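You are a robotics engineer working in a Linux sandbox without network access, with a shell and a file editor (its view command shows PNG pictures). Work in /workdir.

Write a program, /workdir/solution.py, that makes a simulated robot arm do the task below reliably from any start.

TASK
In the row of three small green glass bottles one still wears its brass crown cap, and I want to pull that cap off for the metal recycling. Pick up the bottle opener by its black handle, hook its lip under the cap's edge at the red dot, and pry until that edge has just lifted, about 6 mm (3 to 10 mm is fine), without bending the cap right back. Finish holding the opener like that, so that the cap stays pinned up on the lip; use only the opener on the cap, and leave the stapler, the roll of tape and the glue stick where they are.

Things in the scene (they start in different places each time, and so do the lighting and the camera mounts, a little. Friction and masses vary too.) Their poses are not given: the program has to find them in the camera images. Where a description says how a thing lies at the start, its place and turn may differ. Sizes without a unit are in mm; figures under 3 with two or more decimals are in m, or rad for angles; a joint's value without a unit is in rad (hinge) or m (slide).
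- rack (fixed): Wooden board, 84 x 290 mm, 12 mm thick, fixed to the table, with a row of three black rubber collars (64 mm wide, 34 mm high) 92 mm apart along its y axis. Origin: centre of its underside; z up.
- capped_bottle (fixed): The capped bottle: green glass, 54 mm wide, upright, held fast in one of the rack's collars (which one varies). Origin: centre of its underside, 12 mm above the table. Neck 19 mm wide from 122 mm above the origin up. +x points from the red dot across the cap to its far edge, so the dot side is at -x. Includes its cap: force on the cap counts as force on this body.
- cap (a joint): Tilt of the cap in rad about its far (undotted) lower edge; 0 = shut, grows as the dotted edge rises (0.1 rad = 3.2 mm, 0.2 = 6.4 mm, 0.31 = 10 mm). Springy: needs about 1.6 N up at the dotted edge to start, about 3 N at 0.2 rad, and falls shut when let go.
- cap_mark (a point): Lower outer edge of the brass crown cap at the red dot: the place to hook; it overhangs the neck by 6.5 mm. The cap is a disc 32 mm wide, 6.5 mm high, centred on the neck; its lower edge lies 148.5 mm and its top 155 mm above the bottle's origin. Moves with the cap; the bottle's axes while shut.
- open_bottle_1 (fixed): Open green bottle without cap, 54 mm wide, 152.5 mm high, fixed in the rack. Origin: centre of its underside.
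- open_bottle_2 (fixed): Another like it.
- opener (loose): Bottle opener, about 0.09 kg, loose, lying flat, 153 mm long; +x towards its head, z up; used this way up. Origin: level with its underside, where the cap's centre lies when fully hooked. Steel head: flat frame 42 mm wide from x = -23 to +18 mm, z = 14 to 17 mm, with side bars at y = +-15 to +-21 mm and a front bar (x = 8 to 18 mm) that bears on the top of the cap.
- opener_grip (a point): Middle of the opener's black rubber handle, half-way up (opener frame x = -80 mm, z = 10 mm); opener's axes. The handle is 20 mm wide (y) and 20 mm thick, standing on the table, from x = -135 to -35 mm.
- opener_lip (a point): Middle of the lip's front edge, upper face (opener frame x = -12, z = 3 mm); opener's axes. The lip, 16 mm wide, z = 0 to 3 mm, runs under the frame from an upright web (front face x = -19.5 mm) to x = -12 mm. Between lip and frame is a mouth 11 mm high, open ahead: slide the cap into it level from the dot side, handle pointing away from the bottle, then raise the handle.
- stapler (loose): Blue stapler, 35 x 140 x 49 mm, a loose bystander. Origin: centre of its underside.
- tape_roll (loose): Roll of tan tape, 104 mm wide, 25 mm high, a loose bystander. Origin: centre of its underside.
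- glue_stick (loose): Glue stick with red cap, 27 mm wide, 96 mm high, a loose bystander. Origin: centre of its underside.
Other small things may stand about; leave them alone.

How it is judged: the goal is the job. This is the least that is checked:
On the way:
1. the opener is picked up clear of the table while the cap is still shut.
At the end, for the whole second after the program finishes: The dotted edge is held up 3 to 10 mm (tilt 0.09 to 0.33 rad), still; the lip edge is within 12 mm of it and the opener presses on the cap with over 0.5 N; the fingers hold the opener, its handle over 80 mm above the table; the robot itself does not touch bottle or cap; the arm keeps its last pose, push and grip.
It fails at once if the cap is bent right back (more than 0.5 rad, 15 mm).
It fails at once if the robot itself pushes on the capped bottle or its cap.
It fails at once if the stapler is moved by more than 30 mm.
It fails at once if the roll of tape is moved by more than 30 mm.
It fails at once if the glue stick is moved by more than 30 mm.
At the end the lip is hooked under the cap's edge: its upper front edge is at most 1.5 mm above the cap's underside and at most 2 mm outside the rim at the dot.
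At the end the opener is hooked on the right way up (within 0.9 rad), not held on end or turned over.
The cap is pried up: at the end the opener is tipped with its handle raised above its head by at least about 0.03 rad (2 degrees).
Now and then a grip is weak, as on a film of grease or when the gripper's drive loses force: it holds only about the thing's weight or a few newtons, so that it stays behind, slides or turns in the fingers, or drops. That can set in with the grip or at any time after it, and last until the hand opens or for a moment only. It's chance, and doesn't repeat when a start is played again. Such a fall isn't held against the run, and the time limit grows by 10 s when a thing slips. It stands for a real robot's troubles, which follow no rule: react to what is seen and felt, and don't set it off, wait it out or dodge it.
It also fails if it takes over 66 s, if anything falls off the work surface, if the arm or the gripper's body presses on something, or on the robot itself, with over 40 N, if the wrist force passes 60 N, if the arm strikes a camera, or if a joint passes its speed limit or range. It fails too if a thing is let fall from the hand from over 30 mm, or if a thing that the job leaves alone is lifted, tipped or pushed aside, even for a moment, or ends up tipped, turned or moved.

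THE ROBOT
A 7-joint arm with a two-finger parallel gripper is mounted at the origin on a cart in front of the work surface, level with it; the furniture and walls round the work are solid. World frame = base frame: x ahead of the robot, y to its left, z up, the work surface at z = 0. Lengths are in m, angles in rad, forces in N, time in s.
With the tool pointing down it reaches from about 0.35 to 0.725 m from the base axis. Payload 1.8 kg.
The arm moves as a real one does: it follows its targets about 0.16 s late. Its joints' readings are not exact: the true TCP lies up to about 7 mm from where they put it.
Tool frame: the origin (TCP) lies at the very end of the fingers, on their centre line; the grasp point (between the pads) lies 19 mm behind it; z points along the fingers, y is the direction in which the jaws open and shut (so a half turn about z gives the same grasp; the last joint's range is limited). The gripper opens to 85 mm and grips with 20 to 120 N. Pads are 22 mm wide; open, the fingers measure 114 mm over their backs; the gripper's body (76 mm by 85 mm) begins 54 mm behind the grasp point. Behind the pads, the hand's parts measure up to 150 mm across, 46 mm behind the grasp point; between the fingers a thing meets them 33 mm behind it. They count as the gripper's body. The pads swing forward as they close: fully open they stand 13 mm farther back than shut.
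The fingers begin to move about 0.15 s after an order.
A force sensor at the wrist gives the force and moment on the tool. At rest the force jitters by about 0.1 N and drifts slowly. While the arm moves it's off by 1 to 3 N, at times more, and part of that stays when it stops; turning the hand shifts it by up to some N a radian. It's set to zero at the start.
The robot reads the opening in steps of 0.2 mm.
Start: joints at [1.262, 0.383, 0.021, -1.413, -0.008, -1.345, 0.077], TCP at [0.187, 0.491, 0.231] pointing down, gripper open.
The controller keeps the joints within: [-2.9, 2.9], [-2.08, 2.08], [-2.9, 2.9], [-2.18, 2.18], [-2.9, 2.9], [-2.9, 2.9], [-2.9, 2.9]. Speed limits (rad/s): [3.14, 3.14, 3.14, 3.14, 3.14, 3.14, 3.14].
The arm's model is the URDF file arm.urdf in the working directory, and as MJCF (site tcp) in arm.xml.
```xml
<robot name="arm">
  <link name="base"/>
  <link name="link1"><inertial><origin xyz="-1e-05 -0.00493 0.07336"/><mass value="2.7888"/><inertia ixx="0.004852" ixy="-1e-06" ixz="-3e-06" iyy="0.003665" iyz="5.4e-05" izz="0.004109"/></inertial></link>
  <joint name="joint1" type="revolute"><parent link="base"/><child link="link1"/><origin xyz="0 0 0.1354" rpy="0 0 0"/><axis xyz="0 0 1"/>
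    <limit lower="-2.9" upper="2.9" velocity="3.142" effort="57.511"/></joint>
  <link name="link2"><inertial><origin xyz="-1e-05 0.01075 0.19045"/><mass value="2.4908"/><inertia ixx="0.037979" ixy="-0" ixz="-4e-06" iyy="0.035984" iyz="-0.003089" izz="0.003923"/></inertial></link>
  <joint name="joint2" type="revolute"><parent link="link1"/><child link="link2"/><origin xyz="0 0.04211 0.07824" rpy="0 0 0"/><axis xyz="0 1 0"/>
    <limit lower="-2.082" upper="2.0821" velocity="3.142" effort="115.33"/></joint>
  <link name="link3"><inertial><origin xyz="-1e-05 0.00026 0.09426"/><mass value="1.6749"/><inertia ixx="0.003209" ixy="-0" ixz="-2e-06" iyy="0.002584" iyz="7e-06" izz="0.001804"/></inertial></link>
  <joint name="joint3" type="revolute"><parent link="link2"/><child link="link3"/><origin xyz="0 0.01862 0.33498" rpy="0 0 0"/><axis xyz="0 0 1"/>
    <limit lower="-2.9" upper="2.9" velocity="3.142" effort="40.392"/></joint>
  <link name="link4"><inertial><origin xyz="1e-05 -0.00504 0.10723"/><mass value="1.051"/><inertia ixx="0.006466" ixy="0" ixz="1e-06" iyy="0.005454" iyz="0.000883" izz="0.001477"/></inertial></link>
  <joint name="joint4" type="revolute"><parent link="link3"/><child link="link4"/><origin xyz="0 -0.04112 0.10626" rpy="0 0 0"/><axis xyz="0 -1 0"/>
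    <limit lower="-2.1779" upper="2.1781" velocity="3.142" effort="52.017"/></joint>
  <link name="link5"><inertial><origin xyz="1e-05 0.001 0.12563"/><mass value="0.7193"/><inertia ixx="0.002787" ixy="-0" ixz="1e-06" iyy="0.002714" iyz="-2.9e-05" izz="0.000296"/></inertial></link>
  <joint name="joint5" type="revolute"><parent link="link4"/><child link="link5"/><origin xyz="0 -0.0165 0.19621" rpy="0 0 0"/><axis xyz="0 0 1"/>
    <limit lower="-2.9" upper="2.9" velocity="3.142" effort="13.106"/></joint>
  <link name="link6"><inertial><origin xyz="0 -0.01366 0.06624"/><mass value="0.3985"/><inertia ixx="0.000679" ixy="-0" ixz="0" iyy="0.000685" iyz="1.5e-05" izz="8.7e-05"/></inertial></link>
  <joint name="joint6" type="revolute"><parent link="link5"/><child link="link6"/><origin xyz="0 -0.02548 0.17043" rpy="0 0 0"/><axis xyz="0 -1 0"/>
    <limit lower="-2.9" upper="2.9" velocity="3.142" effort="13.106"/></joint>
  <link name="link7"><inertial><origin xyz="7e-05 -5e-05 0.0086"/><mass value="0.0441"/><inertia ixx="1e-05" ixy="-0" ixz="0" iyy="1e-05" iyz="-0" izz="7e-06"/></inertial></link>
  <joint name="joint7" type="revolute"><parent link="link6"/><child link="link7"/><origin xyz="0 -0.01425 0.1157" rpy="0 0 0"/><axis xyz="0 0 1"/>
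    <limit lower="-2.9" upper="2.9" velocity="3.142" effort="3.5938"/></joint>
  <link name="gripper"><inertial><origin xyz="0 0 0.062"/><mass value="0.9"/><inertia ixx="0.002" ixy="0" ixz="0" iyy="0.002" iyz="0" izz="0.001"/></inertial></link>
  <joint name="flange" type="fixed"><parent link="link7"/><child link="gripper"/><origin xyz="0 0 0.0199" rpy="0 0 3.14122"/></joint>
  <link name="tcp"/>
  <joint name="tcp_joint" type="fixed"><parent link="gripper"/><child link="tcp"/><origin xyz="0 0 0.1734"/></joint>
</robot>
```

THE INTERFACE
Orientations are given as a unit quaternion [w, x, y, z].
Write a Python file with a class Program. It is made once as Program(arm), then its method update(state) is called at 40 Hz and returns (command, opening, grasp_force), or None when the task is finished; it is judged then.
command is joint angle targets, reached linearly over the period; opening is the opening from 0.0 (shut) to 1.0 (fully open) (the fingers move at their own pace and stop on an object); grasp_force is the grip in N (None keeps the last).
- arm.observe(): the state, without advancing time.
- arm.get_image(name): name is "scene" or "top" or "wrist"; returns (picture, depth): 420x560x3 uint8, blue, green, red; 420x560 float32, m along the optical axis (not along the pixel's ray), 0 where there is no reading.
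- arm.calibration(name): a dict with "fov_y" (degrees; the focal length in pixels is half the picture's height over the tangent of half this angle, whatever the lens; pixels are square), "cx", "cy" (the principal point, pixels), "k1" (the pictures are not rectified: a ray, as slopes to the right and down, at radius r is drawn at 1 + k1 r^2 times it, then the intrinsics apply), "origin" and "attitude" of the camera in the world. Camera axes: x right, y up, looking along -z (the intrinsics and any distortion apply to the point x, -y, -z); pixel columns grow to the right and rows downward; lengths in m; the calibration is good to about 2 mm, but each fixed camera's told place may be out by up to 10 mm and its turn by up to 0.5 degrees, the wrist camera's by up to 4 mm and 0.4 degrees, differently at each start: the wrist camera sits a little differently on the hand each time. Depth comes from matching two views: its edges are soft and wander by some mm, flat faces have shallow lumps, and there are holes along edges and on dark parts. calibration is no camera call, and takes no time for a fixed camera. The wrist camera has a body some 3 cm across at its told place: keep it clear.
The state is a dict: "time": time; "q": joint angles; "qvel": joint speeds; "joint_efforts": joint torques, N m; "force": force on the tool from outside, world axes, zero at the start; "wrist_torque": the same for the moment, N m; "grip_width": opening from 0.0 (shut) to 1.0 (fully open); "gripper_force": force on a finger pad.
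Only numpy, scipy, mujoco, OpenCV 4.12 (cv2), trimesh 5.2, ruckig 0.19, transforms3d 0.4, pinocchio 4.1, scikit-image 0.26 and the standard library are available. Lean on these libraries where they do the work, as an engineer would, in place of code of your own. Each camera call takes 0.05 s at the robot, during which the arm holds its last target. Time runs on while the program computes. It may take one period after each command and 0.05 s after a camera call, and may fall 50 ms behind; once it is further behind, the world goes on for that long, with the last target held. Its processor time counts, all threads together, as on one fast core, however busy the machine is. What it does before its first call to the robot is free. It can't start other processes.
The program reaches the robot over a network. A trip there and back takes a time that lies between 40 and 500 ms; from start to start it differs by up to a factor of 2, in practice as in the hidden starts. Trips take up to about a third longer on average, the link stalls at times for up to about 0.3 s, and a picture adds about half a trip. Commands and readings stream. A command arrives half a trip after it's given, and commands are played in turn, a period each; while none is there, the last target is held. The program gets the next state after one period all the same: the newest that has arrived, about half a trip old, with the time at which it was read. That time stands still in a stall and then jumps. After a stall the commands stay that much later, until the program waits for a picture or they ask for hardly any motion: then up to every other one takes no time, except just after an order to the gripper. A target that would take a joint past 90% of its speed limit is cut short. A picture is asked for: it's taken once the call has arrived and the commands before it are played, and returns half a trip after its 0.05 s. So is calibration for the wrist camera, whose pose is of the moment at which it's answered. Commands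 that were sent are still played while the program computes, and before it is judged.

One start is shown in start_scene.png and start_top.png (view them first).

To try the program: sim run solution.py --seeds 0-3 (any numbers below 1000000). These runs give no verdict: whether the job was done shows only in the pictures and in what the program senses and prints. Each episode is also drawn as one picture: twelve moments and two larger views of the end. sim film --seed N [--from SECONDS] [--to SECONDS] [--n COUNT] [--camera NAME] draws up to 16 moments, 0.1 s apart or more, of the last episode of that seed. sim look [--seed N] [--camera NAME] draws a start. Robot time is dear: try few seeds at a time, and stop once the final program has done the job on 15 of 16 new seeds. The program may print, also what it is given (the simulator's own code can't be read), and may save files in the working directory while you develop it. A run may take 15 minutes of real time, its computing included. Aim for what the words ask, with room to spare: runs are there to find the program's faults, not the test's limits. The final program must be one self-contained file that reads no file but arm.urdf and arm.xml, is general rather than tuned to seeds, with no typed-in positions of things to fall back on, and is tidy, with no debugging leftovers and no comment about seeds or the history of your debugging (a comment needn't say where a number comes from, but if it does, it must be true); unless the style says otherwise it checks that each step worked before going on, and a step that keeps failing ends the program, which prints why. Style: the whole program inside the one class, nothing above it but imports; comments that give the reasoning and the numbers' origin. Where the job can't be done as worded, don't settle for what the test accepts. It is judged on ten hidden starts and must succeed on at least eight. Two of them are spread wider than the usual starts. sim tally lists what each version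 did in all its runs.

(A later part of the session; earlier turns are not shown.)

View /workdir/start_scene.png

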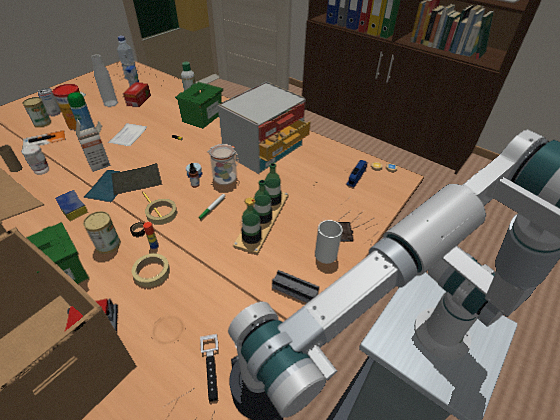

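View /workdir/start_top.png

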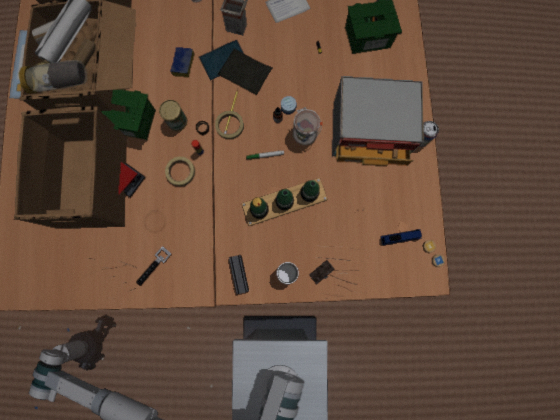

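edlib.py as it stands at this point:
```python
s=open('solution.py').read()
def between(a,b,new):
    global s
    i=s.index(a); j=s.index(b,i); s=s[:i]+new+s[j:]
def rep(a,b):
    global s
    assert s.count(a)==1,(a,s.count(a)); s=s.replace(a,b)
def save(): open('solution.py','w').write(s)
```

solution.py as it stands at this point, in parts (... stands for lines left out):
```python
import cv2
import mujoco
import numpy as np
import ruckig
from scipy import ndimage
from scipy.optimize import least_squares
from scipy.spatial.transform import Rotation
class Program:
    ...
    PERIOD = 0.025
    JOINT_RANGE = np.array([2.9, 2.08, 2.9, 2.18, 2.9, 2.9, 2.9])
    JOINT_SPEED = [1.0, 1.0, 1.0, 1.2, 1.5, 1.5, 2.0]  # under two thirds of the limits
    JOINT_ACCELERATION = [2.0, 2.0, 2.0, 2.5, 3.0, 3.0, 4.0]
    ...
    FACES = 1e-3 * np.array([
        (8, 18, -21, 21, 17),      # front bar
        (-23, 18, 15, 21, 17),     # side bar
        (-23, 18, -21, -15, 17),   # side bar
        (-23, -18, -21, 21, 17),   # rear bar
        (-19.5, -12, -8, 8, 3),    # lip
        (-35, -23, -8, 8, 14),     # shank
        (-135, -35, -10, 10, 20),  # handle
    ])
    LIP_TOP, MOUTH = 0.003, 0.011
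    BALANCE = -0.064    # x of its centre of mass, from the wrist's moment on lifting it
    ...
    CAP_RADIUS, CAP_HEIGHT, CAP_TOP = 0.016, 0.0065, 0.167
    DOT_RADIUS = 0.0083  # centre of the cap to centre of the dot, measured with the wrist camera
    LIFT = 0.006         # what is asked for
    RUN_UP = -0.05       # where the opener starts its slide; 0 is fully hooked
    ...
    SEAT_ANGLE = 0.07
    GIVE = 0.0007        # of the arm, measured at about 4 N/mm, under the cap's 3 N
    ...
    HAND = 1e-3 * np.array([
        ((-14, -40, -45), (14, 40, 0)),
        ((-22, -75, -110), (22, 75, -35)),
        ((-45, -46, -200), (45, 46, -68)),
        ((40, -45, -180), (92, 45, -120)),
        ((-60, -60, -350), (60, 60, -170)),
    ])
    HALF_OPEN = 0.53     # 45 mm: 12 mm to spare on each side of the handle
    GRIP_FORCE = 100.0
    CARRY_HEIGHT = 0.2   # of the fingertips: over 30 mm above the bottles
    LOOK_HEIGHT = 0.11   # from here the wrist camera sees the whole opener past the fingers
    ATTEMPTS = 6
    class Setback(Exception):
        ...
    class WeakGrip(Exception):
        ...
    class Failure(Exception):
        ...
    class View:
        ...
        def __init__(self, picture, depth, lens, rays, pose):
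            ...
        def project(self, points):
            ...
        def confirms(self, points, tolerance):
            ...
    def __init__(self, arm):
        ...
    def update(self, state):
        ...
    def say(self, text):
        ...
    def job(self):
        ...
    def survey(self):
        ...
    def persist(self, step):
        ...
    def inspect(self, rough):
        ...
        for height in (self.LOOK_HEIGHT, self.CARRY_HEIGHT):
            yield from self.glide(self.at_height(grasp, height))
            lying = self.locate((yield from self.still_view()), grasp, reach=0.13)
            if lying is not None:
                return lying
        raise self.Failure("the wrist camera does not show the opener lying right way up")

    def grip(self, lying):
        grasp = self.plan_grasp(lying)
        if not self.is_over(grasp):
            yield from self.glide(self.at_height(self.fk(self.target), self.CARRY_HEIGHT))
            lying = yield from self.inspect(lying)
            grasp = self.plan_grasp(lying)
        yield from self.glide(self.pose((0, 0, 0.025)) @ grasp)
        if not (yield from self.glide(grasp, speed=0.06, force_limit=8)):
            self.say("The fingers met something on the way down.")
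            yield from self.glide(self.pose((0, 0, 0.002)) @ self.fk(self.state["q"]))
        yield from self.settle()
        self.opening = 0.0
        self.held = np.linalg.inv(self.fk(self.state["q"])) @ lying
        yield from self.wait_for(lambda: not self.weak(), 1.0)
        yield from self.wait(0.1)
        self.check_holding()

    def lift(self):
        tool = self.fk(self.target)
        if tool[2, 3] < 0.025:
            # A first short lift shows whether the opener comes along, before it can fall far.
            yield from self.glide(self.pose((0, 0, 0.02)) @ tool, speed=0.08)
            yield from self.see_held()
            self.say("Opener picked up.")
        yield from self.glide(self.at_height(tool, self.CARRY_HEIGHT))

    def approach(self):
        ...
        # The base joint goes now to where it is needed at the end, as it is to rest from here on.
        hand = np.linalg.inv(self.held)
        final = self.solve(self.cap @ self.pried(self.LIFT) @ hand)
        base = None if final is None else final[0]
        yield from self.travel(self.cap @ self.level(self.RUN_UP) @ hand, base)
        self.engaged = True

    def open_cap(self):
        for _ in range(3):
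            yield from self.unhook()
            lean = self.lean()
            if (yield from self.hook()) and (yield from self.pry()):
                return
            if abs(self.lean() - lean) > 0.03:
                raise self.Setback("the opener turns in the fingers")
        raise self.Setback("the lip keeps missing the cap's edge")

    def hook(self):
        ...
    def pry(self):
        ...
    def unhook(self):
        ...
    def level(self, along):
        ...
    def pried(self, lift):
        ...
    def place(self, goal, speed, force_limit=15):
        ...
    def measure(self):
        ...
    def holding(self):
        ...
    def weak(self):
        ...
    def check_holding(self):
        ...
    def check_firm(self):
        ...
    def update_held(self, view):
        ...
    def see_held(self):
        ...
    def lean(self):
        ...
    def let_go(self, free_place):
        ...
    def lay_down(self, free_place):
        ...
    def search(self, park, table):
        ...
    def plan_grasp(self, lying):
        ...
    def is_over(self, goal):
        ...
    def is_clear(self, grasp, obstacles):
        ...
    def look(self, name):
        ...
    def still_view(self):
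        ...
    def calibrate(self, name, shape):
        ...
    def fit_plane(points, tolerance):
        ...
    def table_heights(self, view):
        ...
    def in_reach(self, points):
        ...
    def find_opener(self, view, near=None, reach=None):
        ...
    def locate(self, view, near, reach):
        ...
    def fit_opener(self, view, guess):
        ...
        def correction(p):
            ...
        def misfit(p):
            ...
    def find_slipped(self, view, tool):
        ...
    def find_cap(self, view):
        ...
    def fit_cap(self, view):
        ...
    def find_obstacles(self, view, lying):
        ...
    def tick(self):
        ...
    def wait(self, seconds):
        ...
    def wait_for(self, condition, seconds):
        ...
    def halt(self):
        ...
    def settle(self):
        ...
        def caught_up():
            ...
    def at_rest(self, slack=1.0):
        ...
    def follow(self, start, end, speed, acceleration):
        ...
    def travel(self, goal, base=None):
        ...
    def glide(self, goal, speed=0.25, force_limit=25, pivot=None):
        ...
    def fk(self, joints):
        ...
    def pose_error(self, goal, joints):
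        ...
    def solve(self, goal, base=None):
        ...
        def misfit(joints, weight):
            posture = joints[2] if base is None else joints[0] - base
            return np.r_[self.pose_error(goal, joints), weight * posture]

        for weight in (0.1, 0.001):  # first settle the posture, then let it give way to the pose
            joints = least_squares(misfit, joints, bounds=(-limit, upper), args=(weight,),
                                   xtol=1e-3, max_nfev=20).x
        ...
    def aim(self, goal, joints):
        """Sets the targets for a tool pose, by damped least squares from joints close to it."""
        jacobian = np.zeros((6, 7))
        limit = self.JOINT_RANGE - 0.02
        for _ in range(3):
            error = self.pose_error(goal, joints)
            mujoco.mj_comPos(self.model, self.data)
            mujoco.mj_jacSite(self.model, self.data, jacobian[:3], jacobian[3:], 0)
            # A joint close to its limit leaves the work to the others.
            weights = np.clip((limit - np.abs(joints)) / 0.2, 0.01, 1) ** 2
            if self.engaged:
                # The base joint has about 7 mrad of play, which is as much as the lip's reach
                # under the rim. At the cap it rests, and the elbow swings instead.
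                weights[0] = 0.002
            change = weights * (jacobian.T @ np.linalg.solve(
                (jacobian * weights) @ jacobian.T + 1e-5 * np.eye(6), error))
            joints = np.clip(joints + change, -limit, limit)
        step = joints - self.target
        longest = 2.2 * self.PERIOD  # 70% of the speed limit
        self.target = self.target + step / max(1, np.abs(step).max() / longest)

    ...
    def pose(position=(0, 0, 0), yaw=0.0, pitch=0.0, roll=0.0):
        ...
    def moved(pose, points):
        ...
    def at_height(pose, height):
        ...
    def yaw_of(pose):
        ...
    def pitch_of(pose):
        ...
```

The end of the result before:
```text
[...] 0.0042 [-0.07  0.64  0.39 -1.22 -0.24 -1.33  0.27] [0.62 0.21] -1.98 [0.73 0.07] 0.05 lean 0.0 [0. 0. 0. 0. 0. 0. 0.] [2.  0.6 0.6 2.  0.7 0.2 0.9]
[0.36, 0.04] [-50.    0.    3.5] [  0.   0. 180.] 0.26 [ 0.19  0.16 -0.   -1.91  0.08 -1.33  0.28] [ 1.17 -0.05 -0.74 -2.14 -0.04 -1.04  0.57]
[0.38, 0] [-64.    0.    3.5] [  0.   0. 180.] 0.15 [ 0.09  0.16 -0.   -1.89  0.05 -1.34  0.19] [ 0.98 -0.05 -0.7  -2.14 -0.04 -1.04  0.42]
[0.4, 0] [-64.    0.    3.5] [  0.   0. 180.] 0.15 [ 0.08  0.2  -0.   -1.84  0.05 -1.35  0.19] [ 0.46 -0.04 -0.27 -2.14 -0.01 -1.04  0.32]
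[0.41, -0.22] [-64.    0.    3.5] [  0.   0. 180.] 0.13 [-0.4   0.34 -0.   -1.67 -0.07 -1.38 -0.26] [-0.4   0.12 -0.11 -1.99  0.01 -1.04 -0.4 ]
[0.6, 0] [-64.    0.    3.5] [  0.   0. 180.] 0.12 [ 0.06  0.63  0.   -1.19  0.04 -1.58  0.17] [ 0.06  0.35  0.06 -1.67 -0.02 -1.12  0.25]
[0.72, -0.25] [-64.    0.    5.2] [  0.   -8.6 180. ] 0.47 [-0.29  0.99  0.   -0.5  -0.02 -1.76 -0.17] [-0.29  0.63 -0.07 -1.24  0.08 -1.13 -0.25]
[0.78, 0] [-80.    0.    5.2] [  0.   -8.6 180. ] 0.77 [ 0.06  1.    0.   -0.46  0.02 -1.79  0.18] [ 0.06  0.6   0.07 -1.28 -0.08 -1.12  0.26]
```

```bash
cd /workdir; python - <<'E'
from edlib import *
rep('''xtol=1e-3, max_nfev=20).x''','''xtol=1e-5, ftol=1e-4, gtol=1e-10, max_nfev=30).x''')
save()
E
OMP_NUM_THREADS=1 python o5.py | grep -E "FAIL|EXC"
t(){ (cat solution.py; echo "VERBOSE=0; MODE=$2"; cat devtail.py inj.py) > dev$1.py; sim run dev$1.py --seeds $1 > out$1.txt 2>&1; }
t 14 "('slip','lift',1.3,2)"; t 15 "('drop','lift',1.9,8)"; t 16 "('drop','approach',2.0,8)"; cat out1[4-6].txt
```

```text
seed 14: ran (20.66 s, 1.11 s of it while the program computed)
  peaks (forces smoothed over 0.04 s; joint_speed as a share of its limit): {'wrist_N': 4.41, 'joint_speed': 0.31}
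  printed:
    [  7.0 s] Opener picked up.
    inject slip 7.275
    [  7.6 s] The grip faltered; looking at the opener.
    [ 15.9 s] Lip hooked under the cap.
    [ 19.3 s] Done: edge up by 5.2 mm, handle raised by 0.26 rad.
    data/run_1799222071.30.pkl
seed 14 drawn, picture: /workdir/pics/film_37_14.png
1 run
seed 15: ran (18.47 s, 1.85 s of it while the program computed)
  peaks (forces smoothed over 0.04 s; joint_speed as a share of its limit): {'wrist_N': 6.64, 'joint_speed': 0.65}
  printed:
    [  7.4 s] Opener picked up.
    inject drop 8.1917
    [  8.5 s] Setback: the opener is not in the fingers.
    [ 16.9 s] Giving up: the wrist camera does not show the opener lying right way up.
    data/run_1799222157.98.pkl
seed 15 drawn, picture: /workdir/pics/film_38_15.png
1 run
seed 16: ran (27.64 s, 1.3 s of it while the program computed)
  peaks (forces smoothed over 0.04 s; joint_speed as a share of its limit): {'wrist_N': 4.75, 'joint_speed': 0.65}
  printed:
    [  7.6 s] Opener picked up.
    inject drop 10.725
    [ 11.0 s] Setback: the opener is not in the fingers.
    [ 16.1 s] Opener picked up.
    [ 22.8 s] Lip hooked under the cap.
    [ 26.3 s] Done: edge up by 5.4 mm, handle raised by 0.26 rad.
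    data/run_1799222291.04.pkl
seed 16 drawn, picture: /workdir/pics/film_39_16.png
1 run
```

View /workdir/pics/film_38_15.png

View /workdir/pics/film_39_16.png

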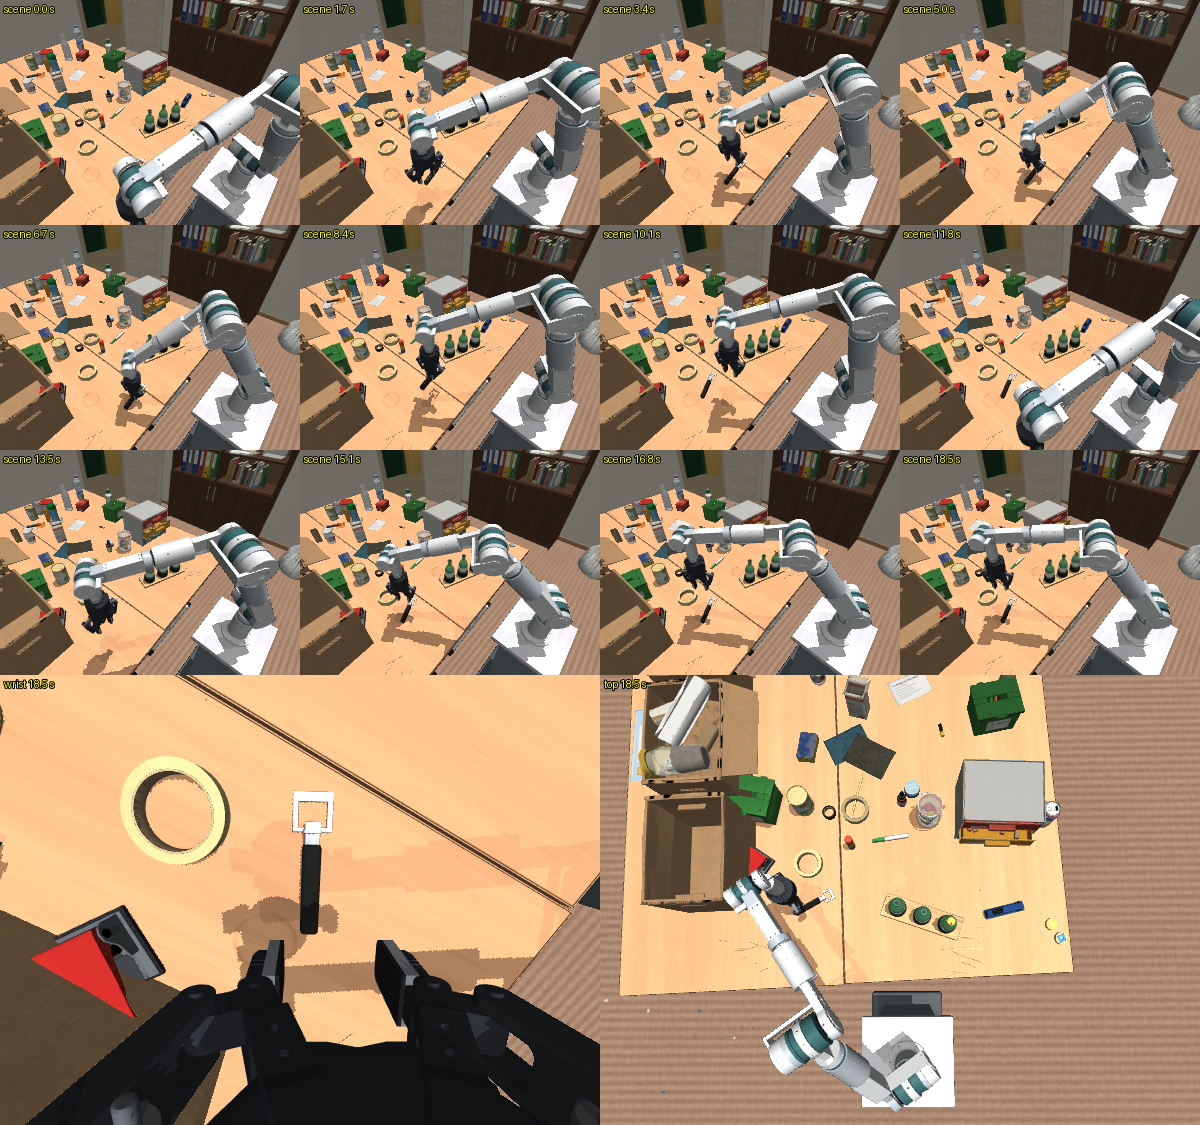

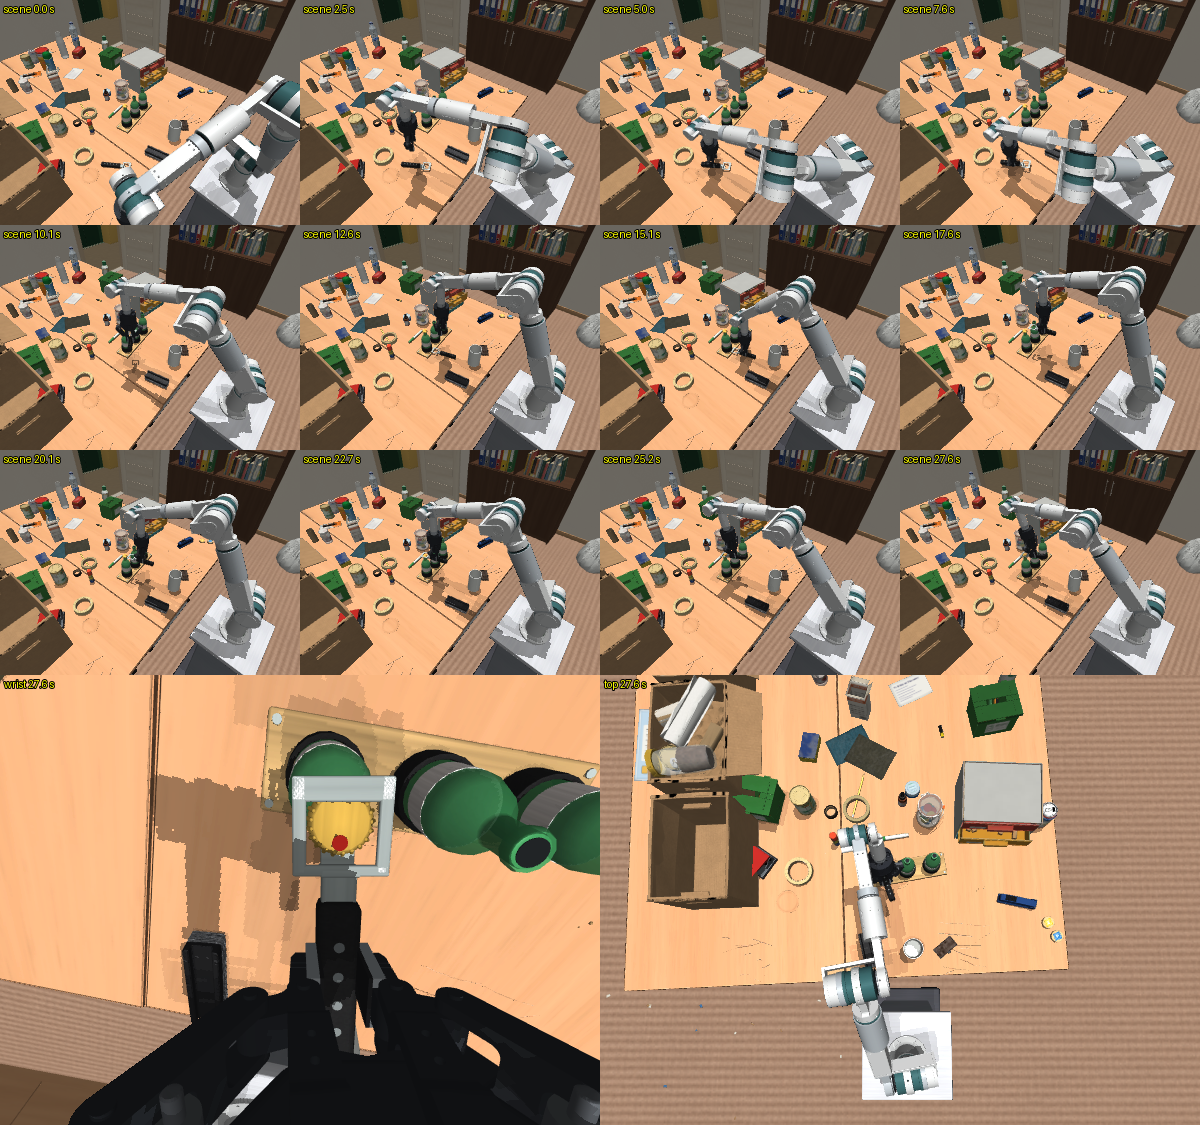

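```bash
cd /workdir; python - <<'E'
from edlib import *
rep('''    def open_cap(self):
        for _ in range(3):
            yield from self.unhook()
''','''    def open_cap(self):
        """Hooks and pries, starting again on the spot if the lip misses or slips out."""
        for _ in range(3):
            yield from self.unhook()  # no way to go unless an earlier try was cut short
''')
rep("no way to go unless","moves only if")
rep('''                # The base joint has about 7 mrad of play, which is as much as the lip's reach
                # under the rim. At the cap it rests, and the elbow swings instead.''','''                # The base joint has about 7 mrad of play: at arm's length as much as the lip's
                # 4 mm under the rim. At the cap it rests, and the elbow swings instead.''')
rep('''    def grip(self, lying):
''','''    def grip(self, lying):
        """Comes down over the handle and shuts the fingers on it."""
''')
rep('''    def lift(self):
''','''    def lift(self):
        """Raises the opener to carrying height."""
''')
save()
E
awk 'length>112{print FNR": "length}' solution.py; grep -n -i -E "seed|debug|dbg" solution.py; md5sum solution.py; sim run solution.py --seeds 200-207
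```

```text
29625713360bac158aee36db23865e1c  solution.py
seed 200: ran (19.56 s, 0.87 s of it while the program computed)
  peaks (forces smoothed over 0.04 s; joint_speed as a share of its limit): {'wrist_N': 3.64, 'joint_speed': 0.65}
  printed:
    [  7.1 s] Opener picked up.
    [ 14.9 s] Lip hooked under the cap.
    [ 18.2 s] Done: edge up by 6.0 mm, handle raised by 0.26 rad.
seed 201: ran (20.03 s, 1.12 s of it while the program computed)
  peaks (forces smoothed over 0.04 s; joint_speed as a share of its limit): {'wrist_N': 4.02, 'joint_speed': 0.56}
  printed:
    [  6.9 s] Opener picked up.
    [ 15.3 s] Lip hooked under the cap.
    [ 18.7 s] Done: edge up by 6.0 mm, handle raised by 0.26 rad.
seed 202: ran (21.59 s, 1.09 s of it while the program computed)
  peaks (forces smoothed over 0.04 s; joint_speed as a share of its limit): {'wrist_N': 3.92, 'joint_speed': 0.35}
  printed:
    [  6.9 s] Opener picked up.
    [ 15.5 s] Lip hooked under the cap.
    [ 20.2 s] Done: edge up by 5.2 mm, handle raised by 0.26 rad.
seed 203: ran (20.5 s, 0.98 s of it while the program computed)
  peaks (forces smoothed over 0.04 s; joint_speed as a share of its limit): {'wrist_N': 9.66, 'joint_speed': 0.65}
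  printed:
    [  7.3 s] Opener picked up.
    [ 15.6 s] Lip hooked under the cap.
    [ 19.1 s] Done: edge up by 5.8 mm, handle raised by 0.26 rad.
seed 204: ran (33.15 s, 1.15 s of it while the program computed)
  peaks (forces smoothed over 0.04 s; joint_speed as a share of its limit): {'wrist_N': 4.15, 'joint_speed': 0.65}
  printed:
    [  7.9 s] Opener picked up.
    [ 10.5 s] Setback: the grip is weak.
    [ 20.0 s] Opener picked up.
    [ 28.2 s] Lip hooked under the cap.
    [ 31.8 s] Done: edge up by 5.8 mm, handle raised by 0.26 rad.
seed 205: ran (19.97 s, 0.98 s of it while the program computed)
  peaks (forces smoothed over 0.04 s; joint_speed as a share of its limit): {'wrist_N': 4.62, 'joint_speed': 0.61}
  printed:
    [  7.3 s] Opener picked up.
    [ 15.1 s] Lip hooked under the cap.
    [ 18.6 s] Done: edge up by 6.2 mm, handle raised by 0.26 rad.
seed 206: ran (29.83 s, 1.07 s of it while the program computed)
  peaks (forces smoothed over 0.04 s; joint_speed as a share of its limit): {'wrist_N': 3.92, 'joint_speed': 0.65}
  printed:
    [  6.5 s] Setback: the grip is weak.
    [ 11.1 s] Setback: the grip is weak.
    [ 16.6 s] Opener picked up.
    [ 25.1 s] Lip hooked under the cap.
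    [ 28.5 s] Done: edge up by 5.9 mm, handle raised by 0.26 rad.
seed 207: ran (24.62 s, 1.15 s of it while the program computed)
  peaks (forces smoothed over 0.04 s; joint_speed as a share of its limit): {'wrist_N': 4.45, 'joint_speed': 0.64}
  printed:
    [  6.4 s] Setback: the grip is weak.
    [ 11.9 s] Opener picked up.
    [ 19.7 s] Lip hooked under the cap.
    [ 23.2 s] Done: edge up by 6.1 mm, handle raised by 0.26 rad.
seed 200 drawn, picture: /workdir/pics/film_47_200.png
seed 201 drawn, picture: /workdir/pics/film_47_201.png
seed 202 drawn, picture: /workdir/pics/film_47_202.png
seed 203 drawn, picture: /workdir/pics/film_47_203.png
seed 204 drawn, picture: /workdir/pics/film_47_204.png
seed 205 drawn, picture: /workdir/pics/film_47_205.png
seed 206 drawn, picture: /workdir/pics/film_47_206.png
seed 207 drawn, picture: /workdir/pics/film_47_207.png
8 run
```

```bash
cd /workdir; sim run solution.py --seeds 208-215
```

View /workdir/pics/film_47_204.png

```text
seed 208: ran (20.68 s, 1.23 s of it while the program computed)
  peaks (forces smoothed over 0.04 s; joint_speed as a share of its limit): {'wrist_N': 4.44, 'joint_speed': 0.65}
  printed:
    [  7.9 s] Opener picked up.
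    [ 15.9 s] Lip hooked under the cap.
    [ 19.3 s] Done: edge up by 6.1 mm, handle raised by 0.26 rad.
seed 209: ran (19.88 s, 1.07 s of it while the program computed)
  peaks (forces smoothed over 0.04 s; joint_speed as a share of its limit): {'wrist_N': 3.96, 'joint_speed': 0.64}
  printed:
    [  7.4 s] Opener picked up.
    [ 15.1 s] Lip hooked under the cap.
    [ 18.5 s] Done: edge up by 6.0 mm, handle raised by 0.26 rad.
seed 210: ran (20.62 s, 1.14 s of it while the program computed)
  peaks (forces smoothed over 0.04 s; joint_speed as a share of its limit): {'wrist_N': 5.27, 'joint_speed': 0.65}
  printed:
    [  7.5 s] Opener picked up.
    [ 15.8 s] Lip hooked under the cap.
    [ 19.2 s] Done: edge up by 5.8 mm, handle raised by 0.26 rad.
seed 211: ran (20.12 s, 1.06 s of it while the program computed)
  peaks (forces smoothed over 0.04 s; joint_speed as a share of its limit): {'wrist_N': 4.01, 'joint_speed': 0.64}
  printed:
    [  7.1 s] Opener picked up.
    [ 15.3 s] Lip hooked under the cap.
    [ 18.7 s] Done: edge up by 5.8 mm, handle raised by 0.26 rad.
seed 212: ran (22.19 s, 1.39 s of it while the program computed)
  peaks (forces smoothed over 0.04 s; joint_speed as a share of its limit): {'wrist_N': 5.49, 'joint_speed': 0.65}
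  printed:
    [  7.4 s] Opener picked up.
    [ 15.8 s] Lip hooked under the cap.
    [ 20.9 s] Done: edge up by 6.0 mm, handle raised by 0.26 rad.
seed 213: ran (25.01 s, 1.06 s of it while the program computed)
  peaks (forces smoothed over 0.04 s; joint_speed as a share of its limit): {'wrist_N': 3.63, 'joint_speed': 0.65}
  printed:
    [  6.4 s] Setback: the grip is weak.
    [ 12.0 s] Opener picked up.
    [ 20.0 s] Lip hooked under the cap.
    [ 23.6 s] Done: edge up by 5.9 mm, handle raised by 0.26 rad.
seed 214: ran (21.15 s, 1.35 s of it while the program computed)
  peaks (forces smoothed over 0.04 s; joint_speed as a share of its limit): {'wrist_N': 4.2, 'joint_speed': 0.65}
  printed:
    [  7.9 s] Opener picked up.
    [ 16.3 s] Lip hooked under the cap.
    [ 19.8 s] Done: edge up by 6.0 mm, handle raised by 0.26 rad.
seed 215: ran (19.92 s, 1.42 s of it while the program computed)
  peaks (forces smoothed over 0.04 s; joint_speed as a share of its limit): {'wrist_N': 3.85, 'joint_speed': 0.33}
  printed:
    [  7.1 s] Opener picked up.
    [ 15.1 s] Lip hooked under the cap.
    [ 18.5 s] Done: edge up by 5.9 mm, handle raised by 0.26 rad.
seed 208 drawn, picture: /workdir/pics/film_55_208.png
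seed 209 drawn, picture: /workdir/pics/film_55_209.png
seed 210 drawn, picture: /workdir/pics/film_55_210.png
seed 211 drawn, picture: /workdir/pics/film_55_211.png
seed 212 drawn, picture: /workdir/pics/film_55_212.png
seed 213 drawn, picture: /workdir/pics/film_55_213.png
seed 214 drawn, picture: /workdir/pics/film_55_214.png
seed 215 drawn, picture: /workdir/pics/film_55_215.png
8 run
```

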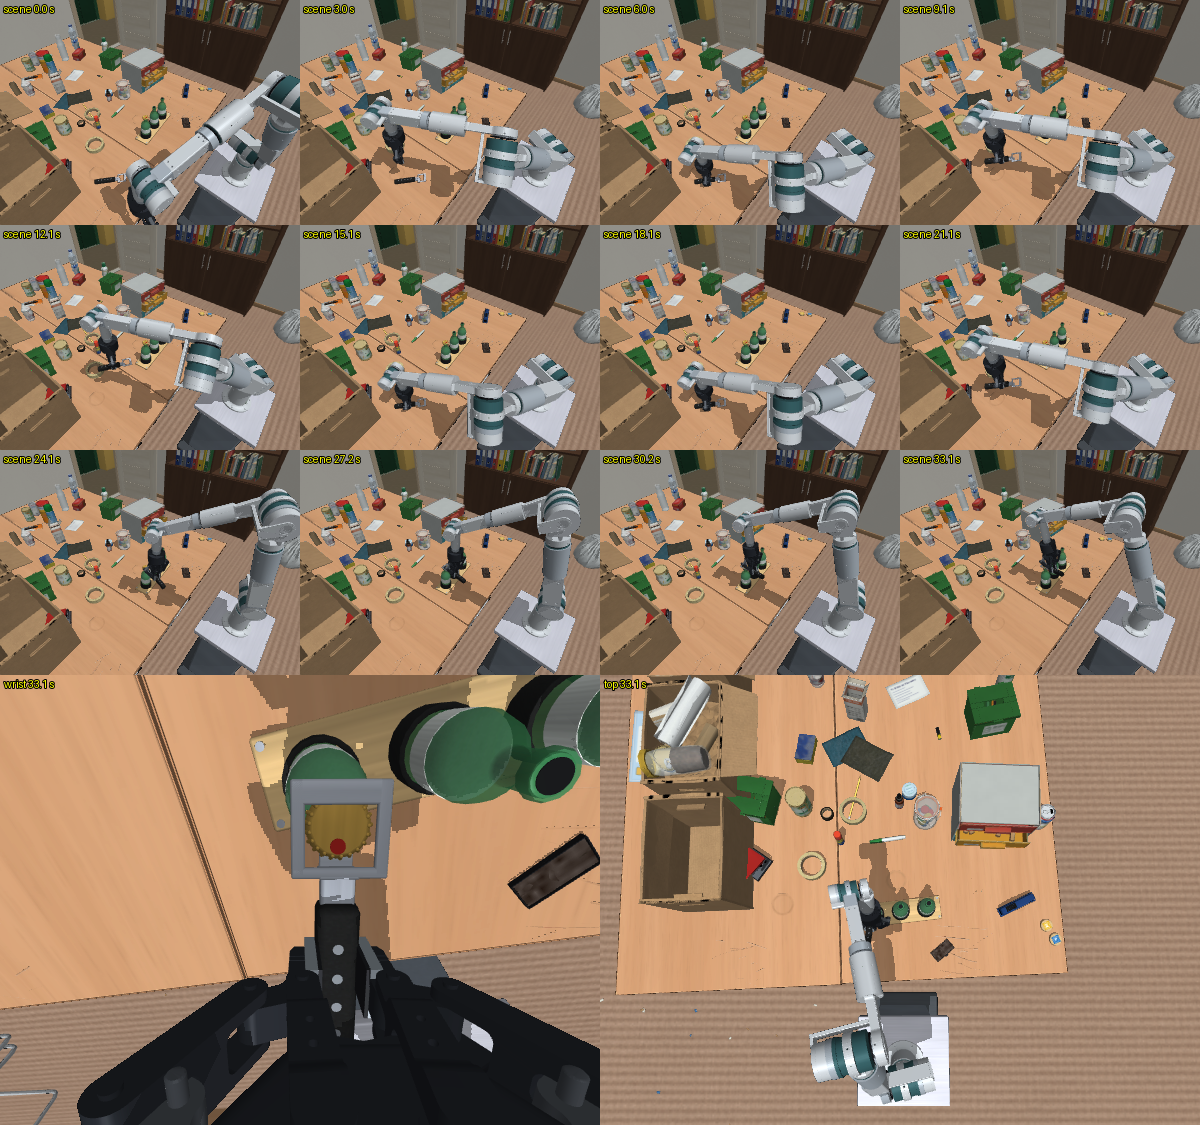

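```bash
cd /workdir; python - <<'E'
import cv2,glob,numpy as np
W=[];D=[]
for s in range(200,216):
    im=cv2.imread(glob.glob(f'pics/film_*_{s}.png')[0]); w=cv2.resize(im[755:925,265:425],None,fx=2.4,fy=2.4,interpolation=cv2.INTER_CUBIC); cv2.putText(w,str(s),(5,22),0,.7,(255,255,255),2); W.append(w)
    a,b=im[:225,:300],im[450:675,900:1200]; d=np.clip(cv2.absdiff(a,b).astype(int)*3+a//4,0,255).astype(np.uint8); d=cv2.resize(d[40:200,20:240],None,fx=1.9,fy=1.9); cv2.putText(d,str(s),(5,22),0,.7,(255,255,255),2); D.append(d)
for n,L in (('m.png',W),('m2.png',D)): cv2.imwrite(n,np.vstack([np.hstack(L[i:i+4]) for i in range(0,16,4)]))
E
sim tally solution.py; md5sum solution.py
```

View /workdir/m.png

View /workdir/m2.png

```text
versions 1-5: 13 runs
version 6, dev.py: 6 runs, on seeds 4-9; peak wrist force 11 N, highest fall 0 mm, largest shift of a thing to be left alone 0 mm
version 7, dev10.py: 1 runs, on seeds 10; peak wrist force 8 N, highest fall 0 mm, largest shift of a thing to be left alone 0 mm
version 8, dev11.py: 1 runs, on seeds 11; peak wrist force 4 N, highest fall 194 mm, largest shift of a thing to be left alone 8 mm
version 9, dev12.py: 1 runs, on seeds 12; peak wrist force 5 N, highest fall 60 mm, largest shift of a thing to be left alone 6 mm
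version 10, dev13.py: 1 runs, on seeds 13; peak wrist force 4 N, highest fall 0 mm, largest shift of a thing to be left alone 0 mm
version 11, solution.py: 8 runs, on seeds 100-107; peak wrist force 20 N, highest fall 0 mm, largest shift of a thing to be left alone 0 mm
version 12, dev.py: 2 runs, on seeds 102-103; peak wrist force 20 N, highest fall 0 mm, largest shift of a thing to be left alone 0 mm
version 13, dev.py: 3 runs, on seeds 11,102-103; peak wrist force 11 N, highest fall 0 mm, largest shift of a thing to be left alone 0 mm
version 14, dev14.py: 1 runs, on seeds 14; peak wrist force 4 N, highest fall 0 mm, largest shift of a thing to be left alone 0 mm
version 15, dev15.py: 1 runs, on seeds 15; peak wrist force 7 N, highest fall 148 mm, largest shift of a thing to be left alone 0 mm
version 16, dev16.py: 1 runs, on seeds 16; peak wrist force 5 N, highest fall 116 mm, largest shift of a thing to be left alone 0 mm
version 17, solution.py as it stands: 16 runs, on seeds 200-215; peak wrist force 10 N, highest fall 0 mm, largest shift of a thing to be left alone 0 mm
29625713360bac158aee36db23865e1c  solution.py
```

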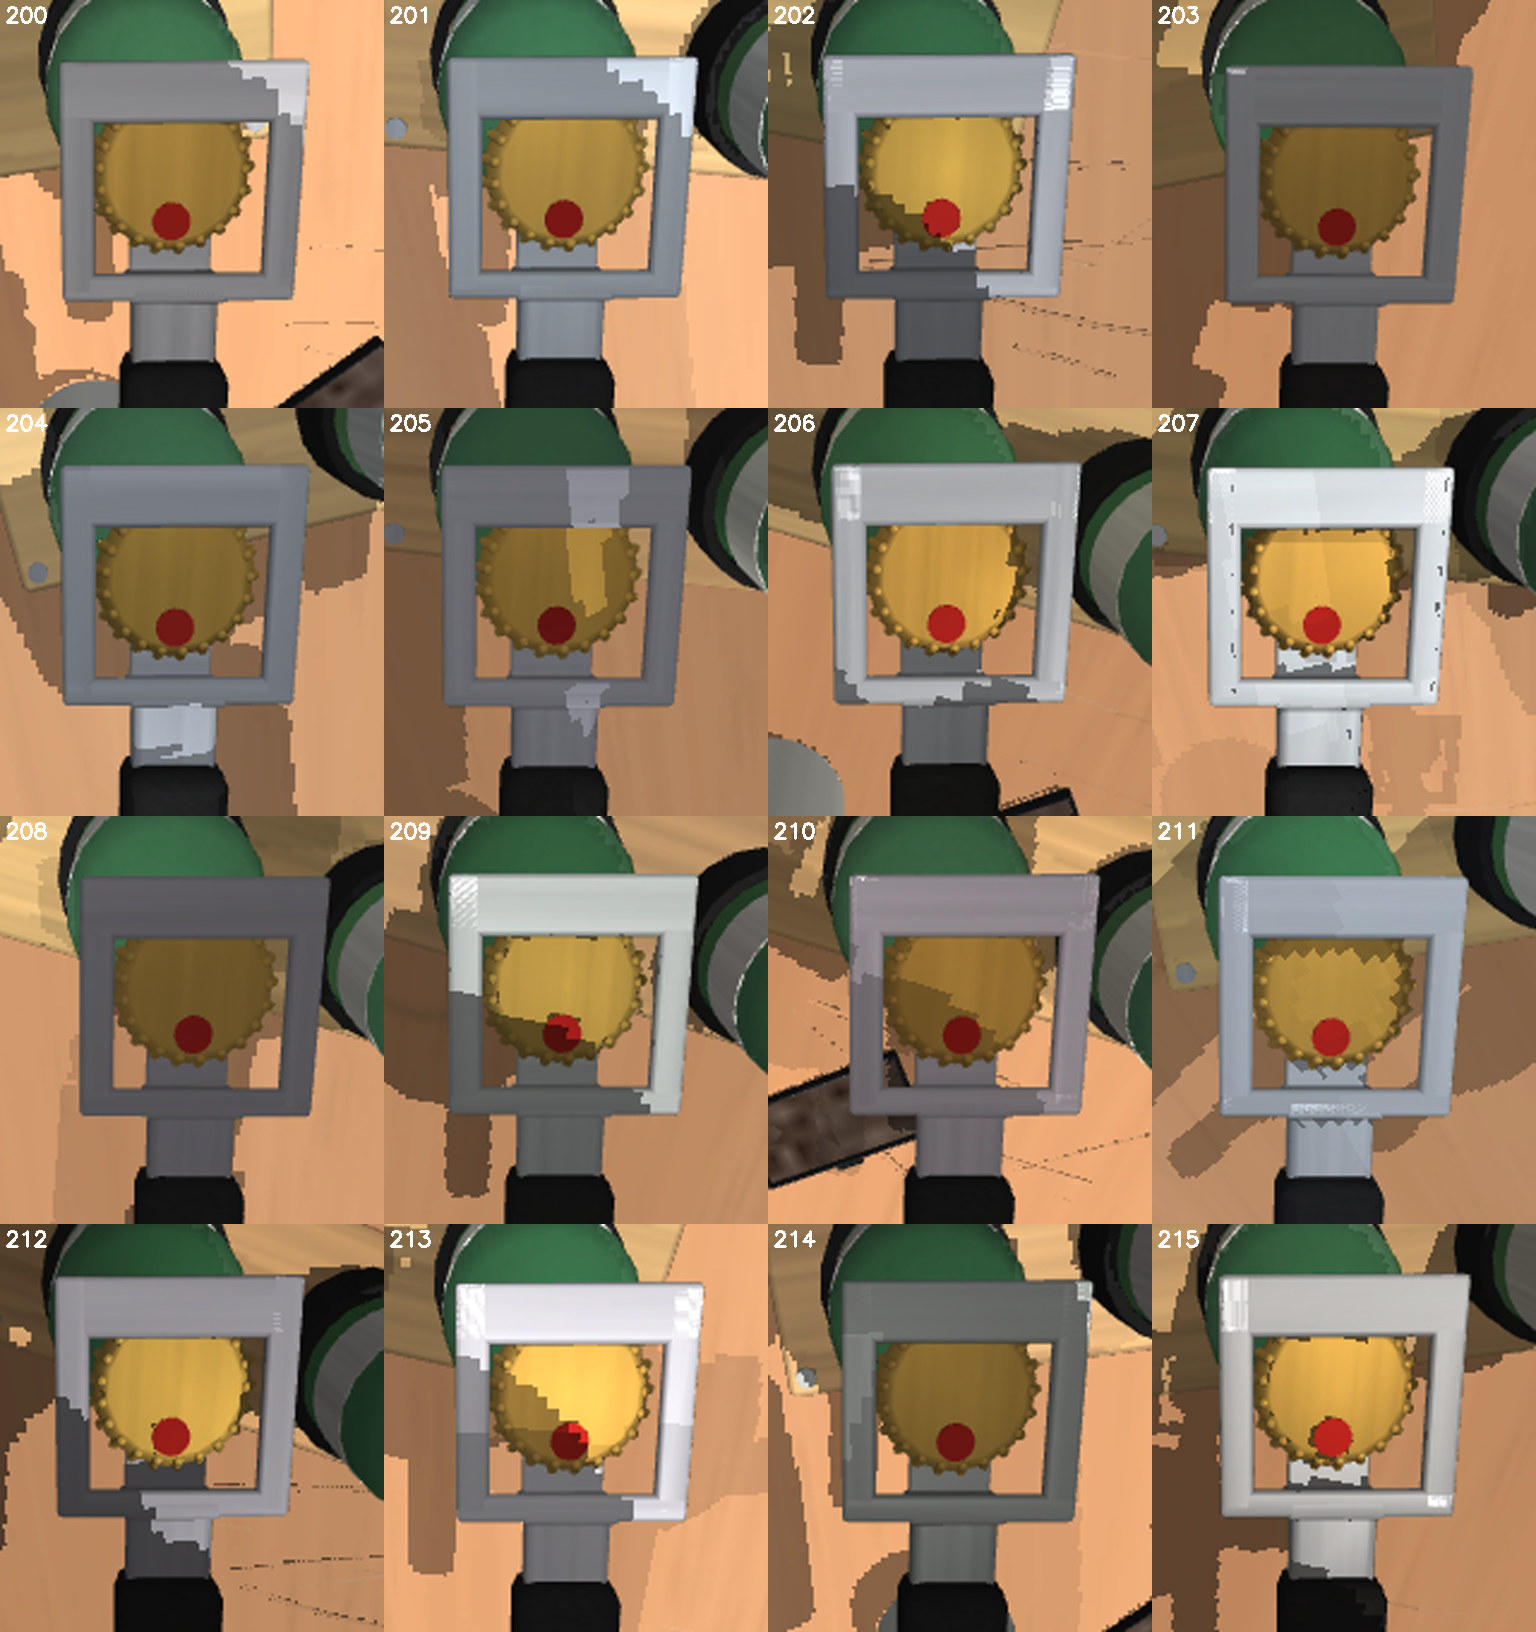

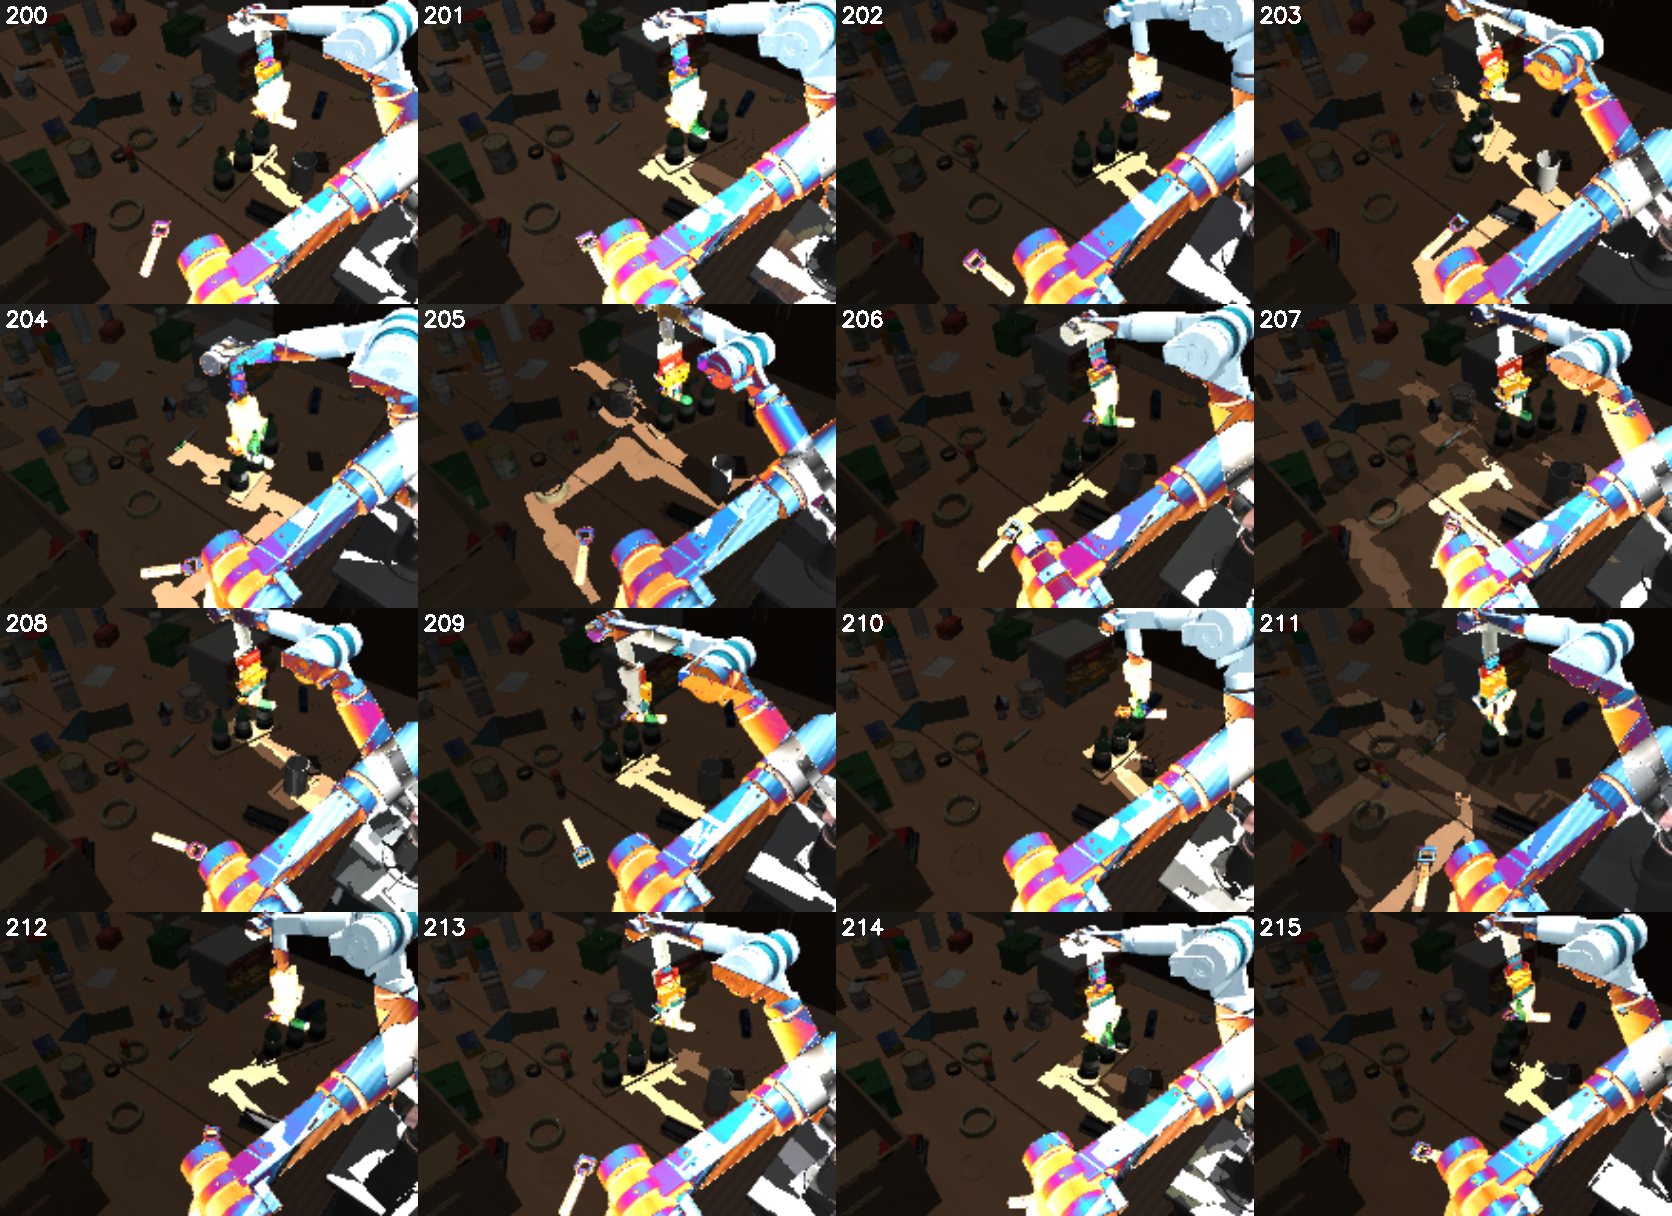

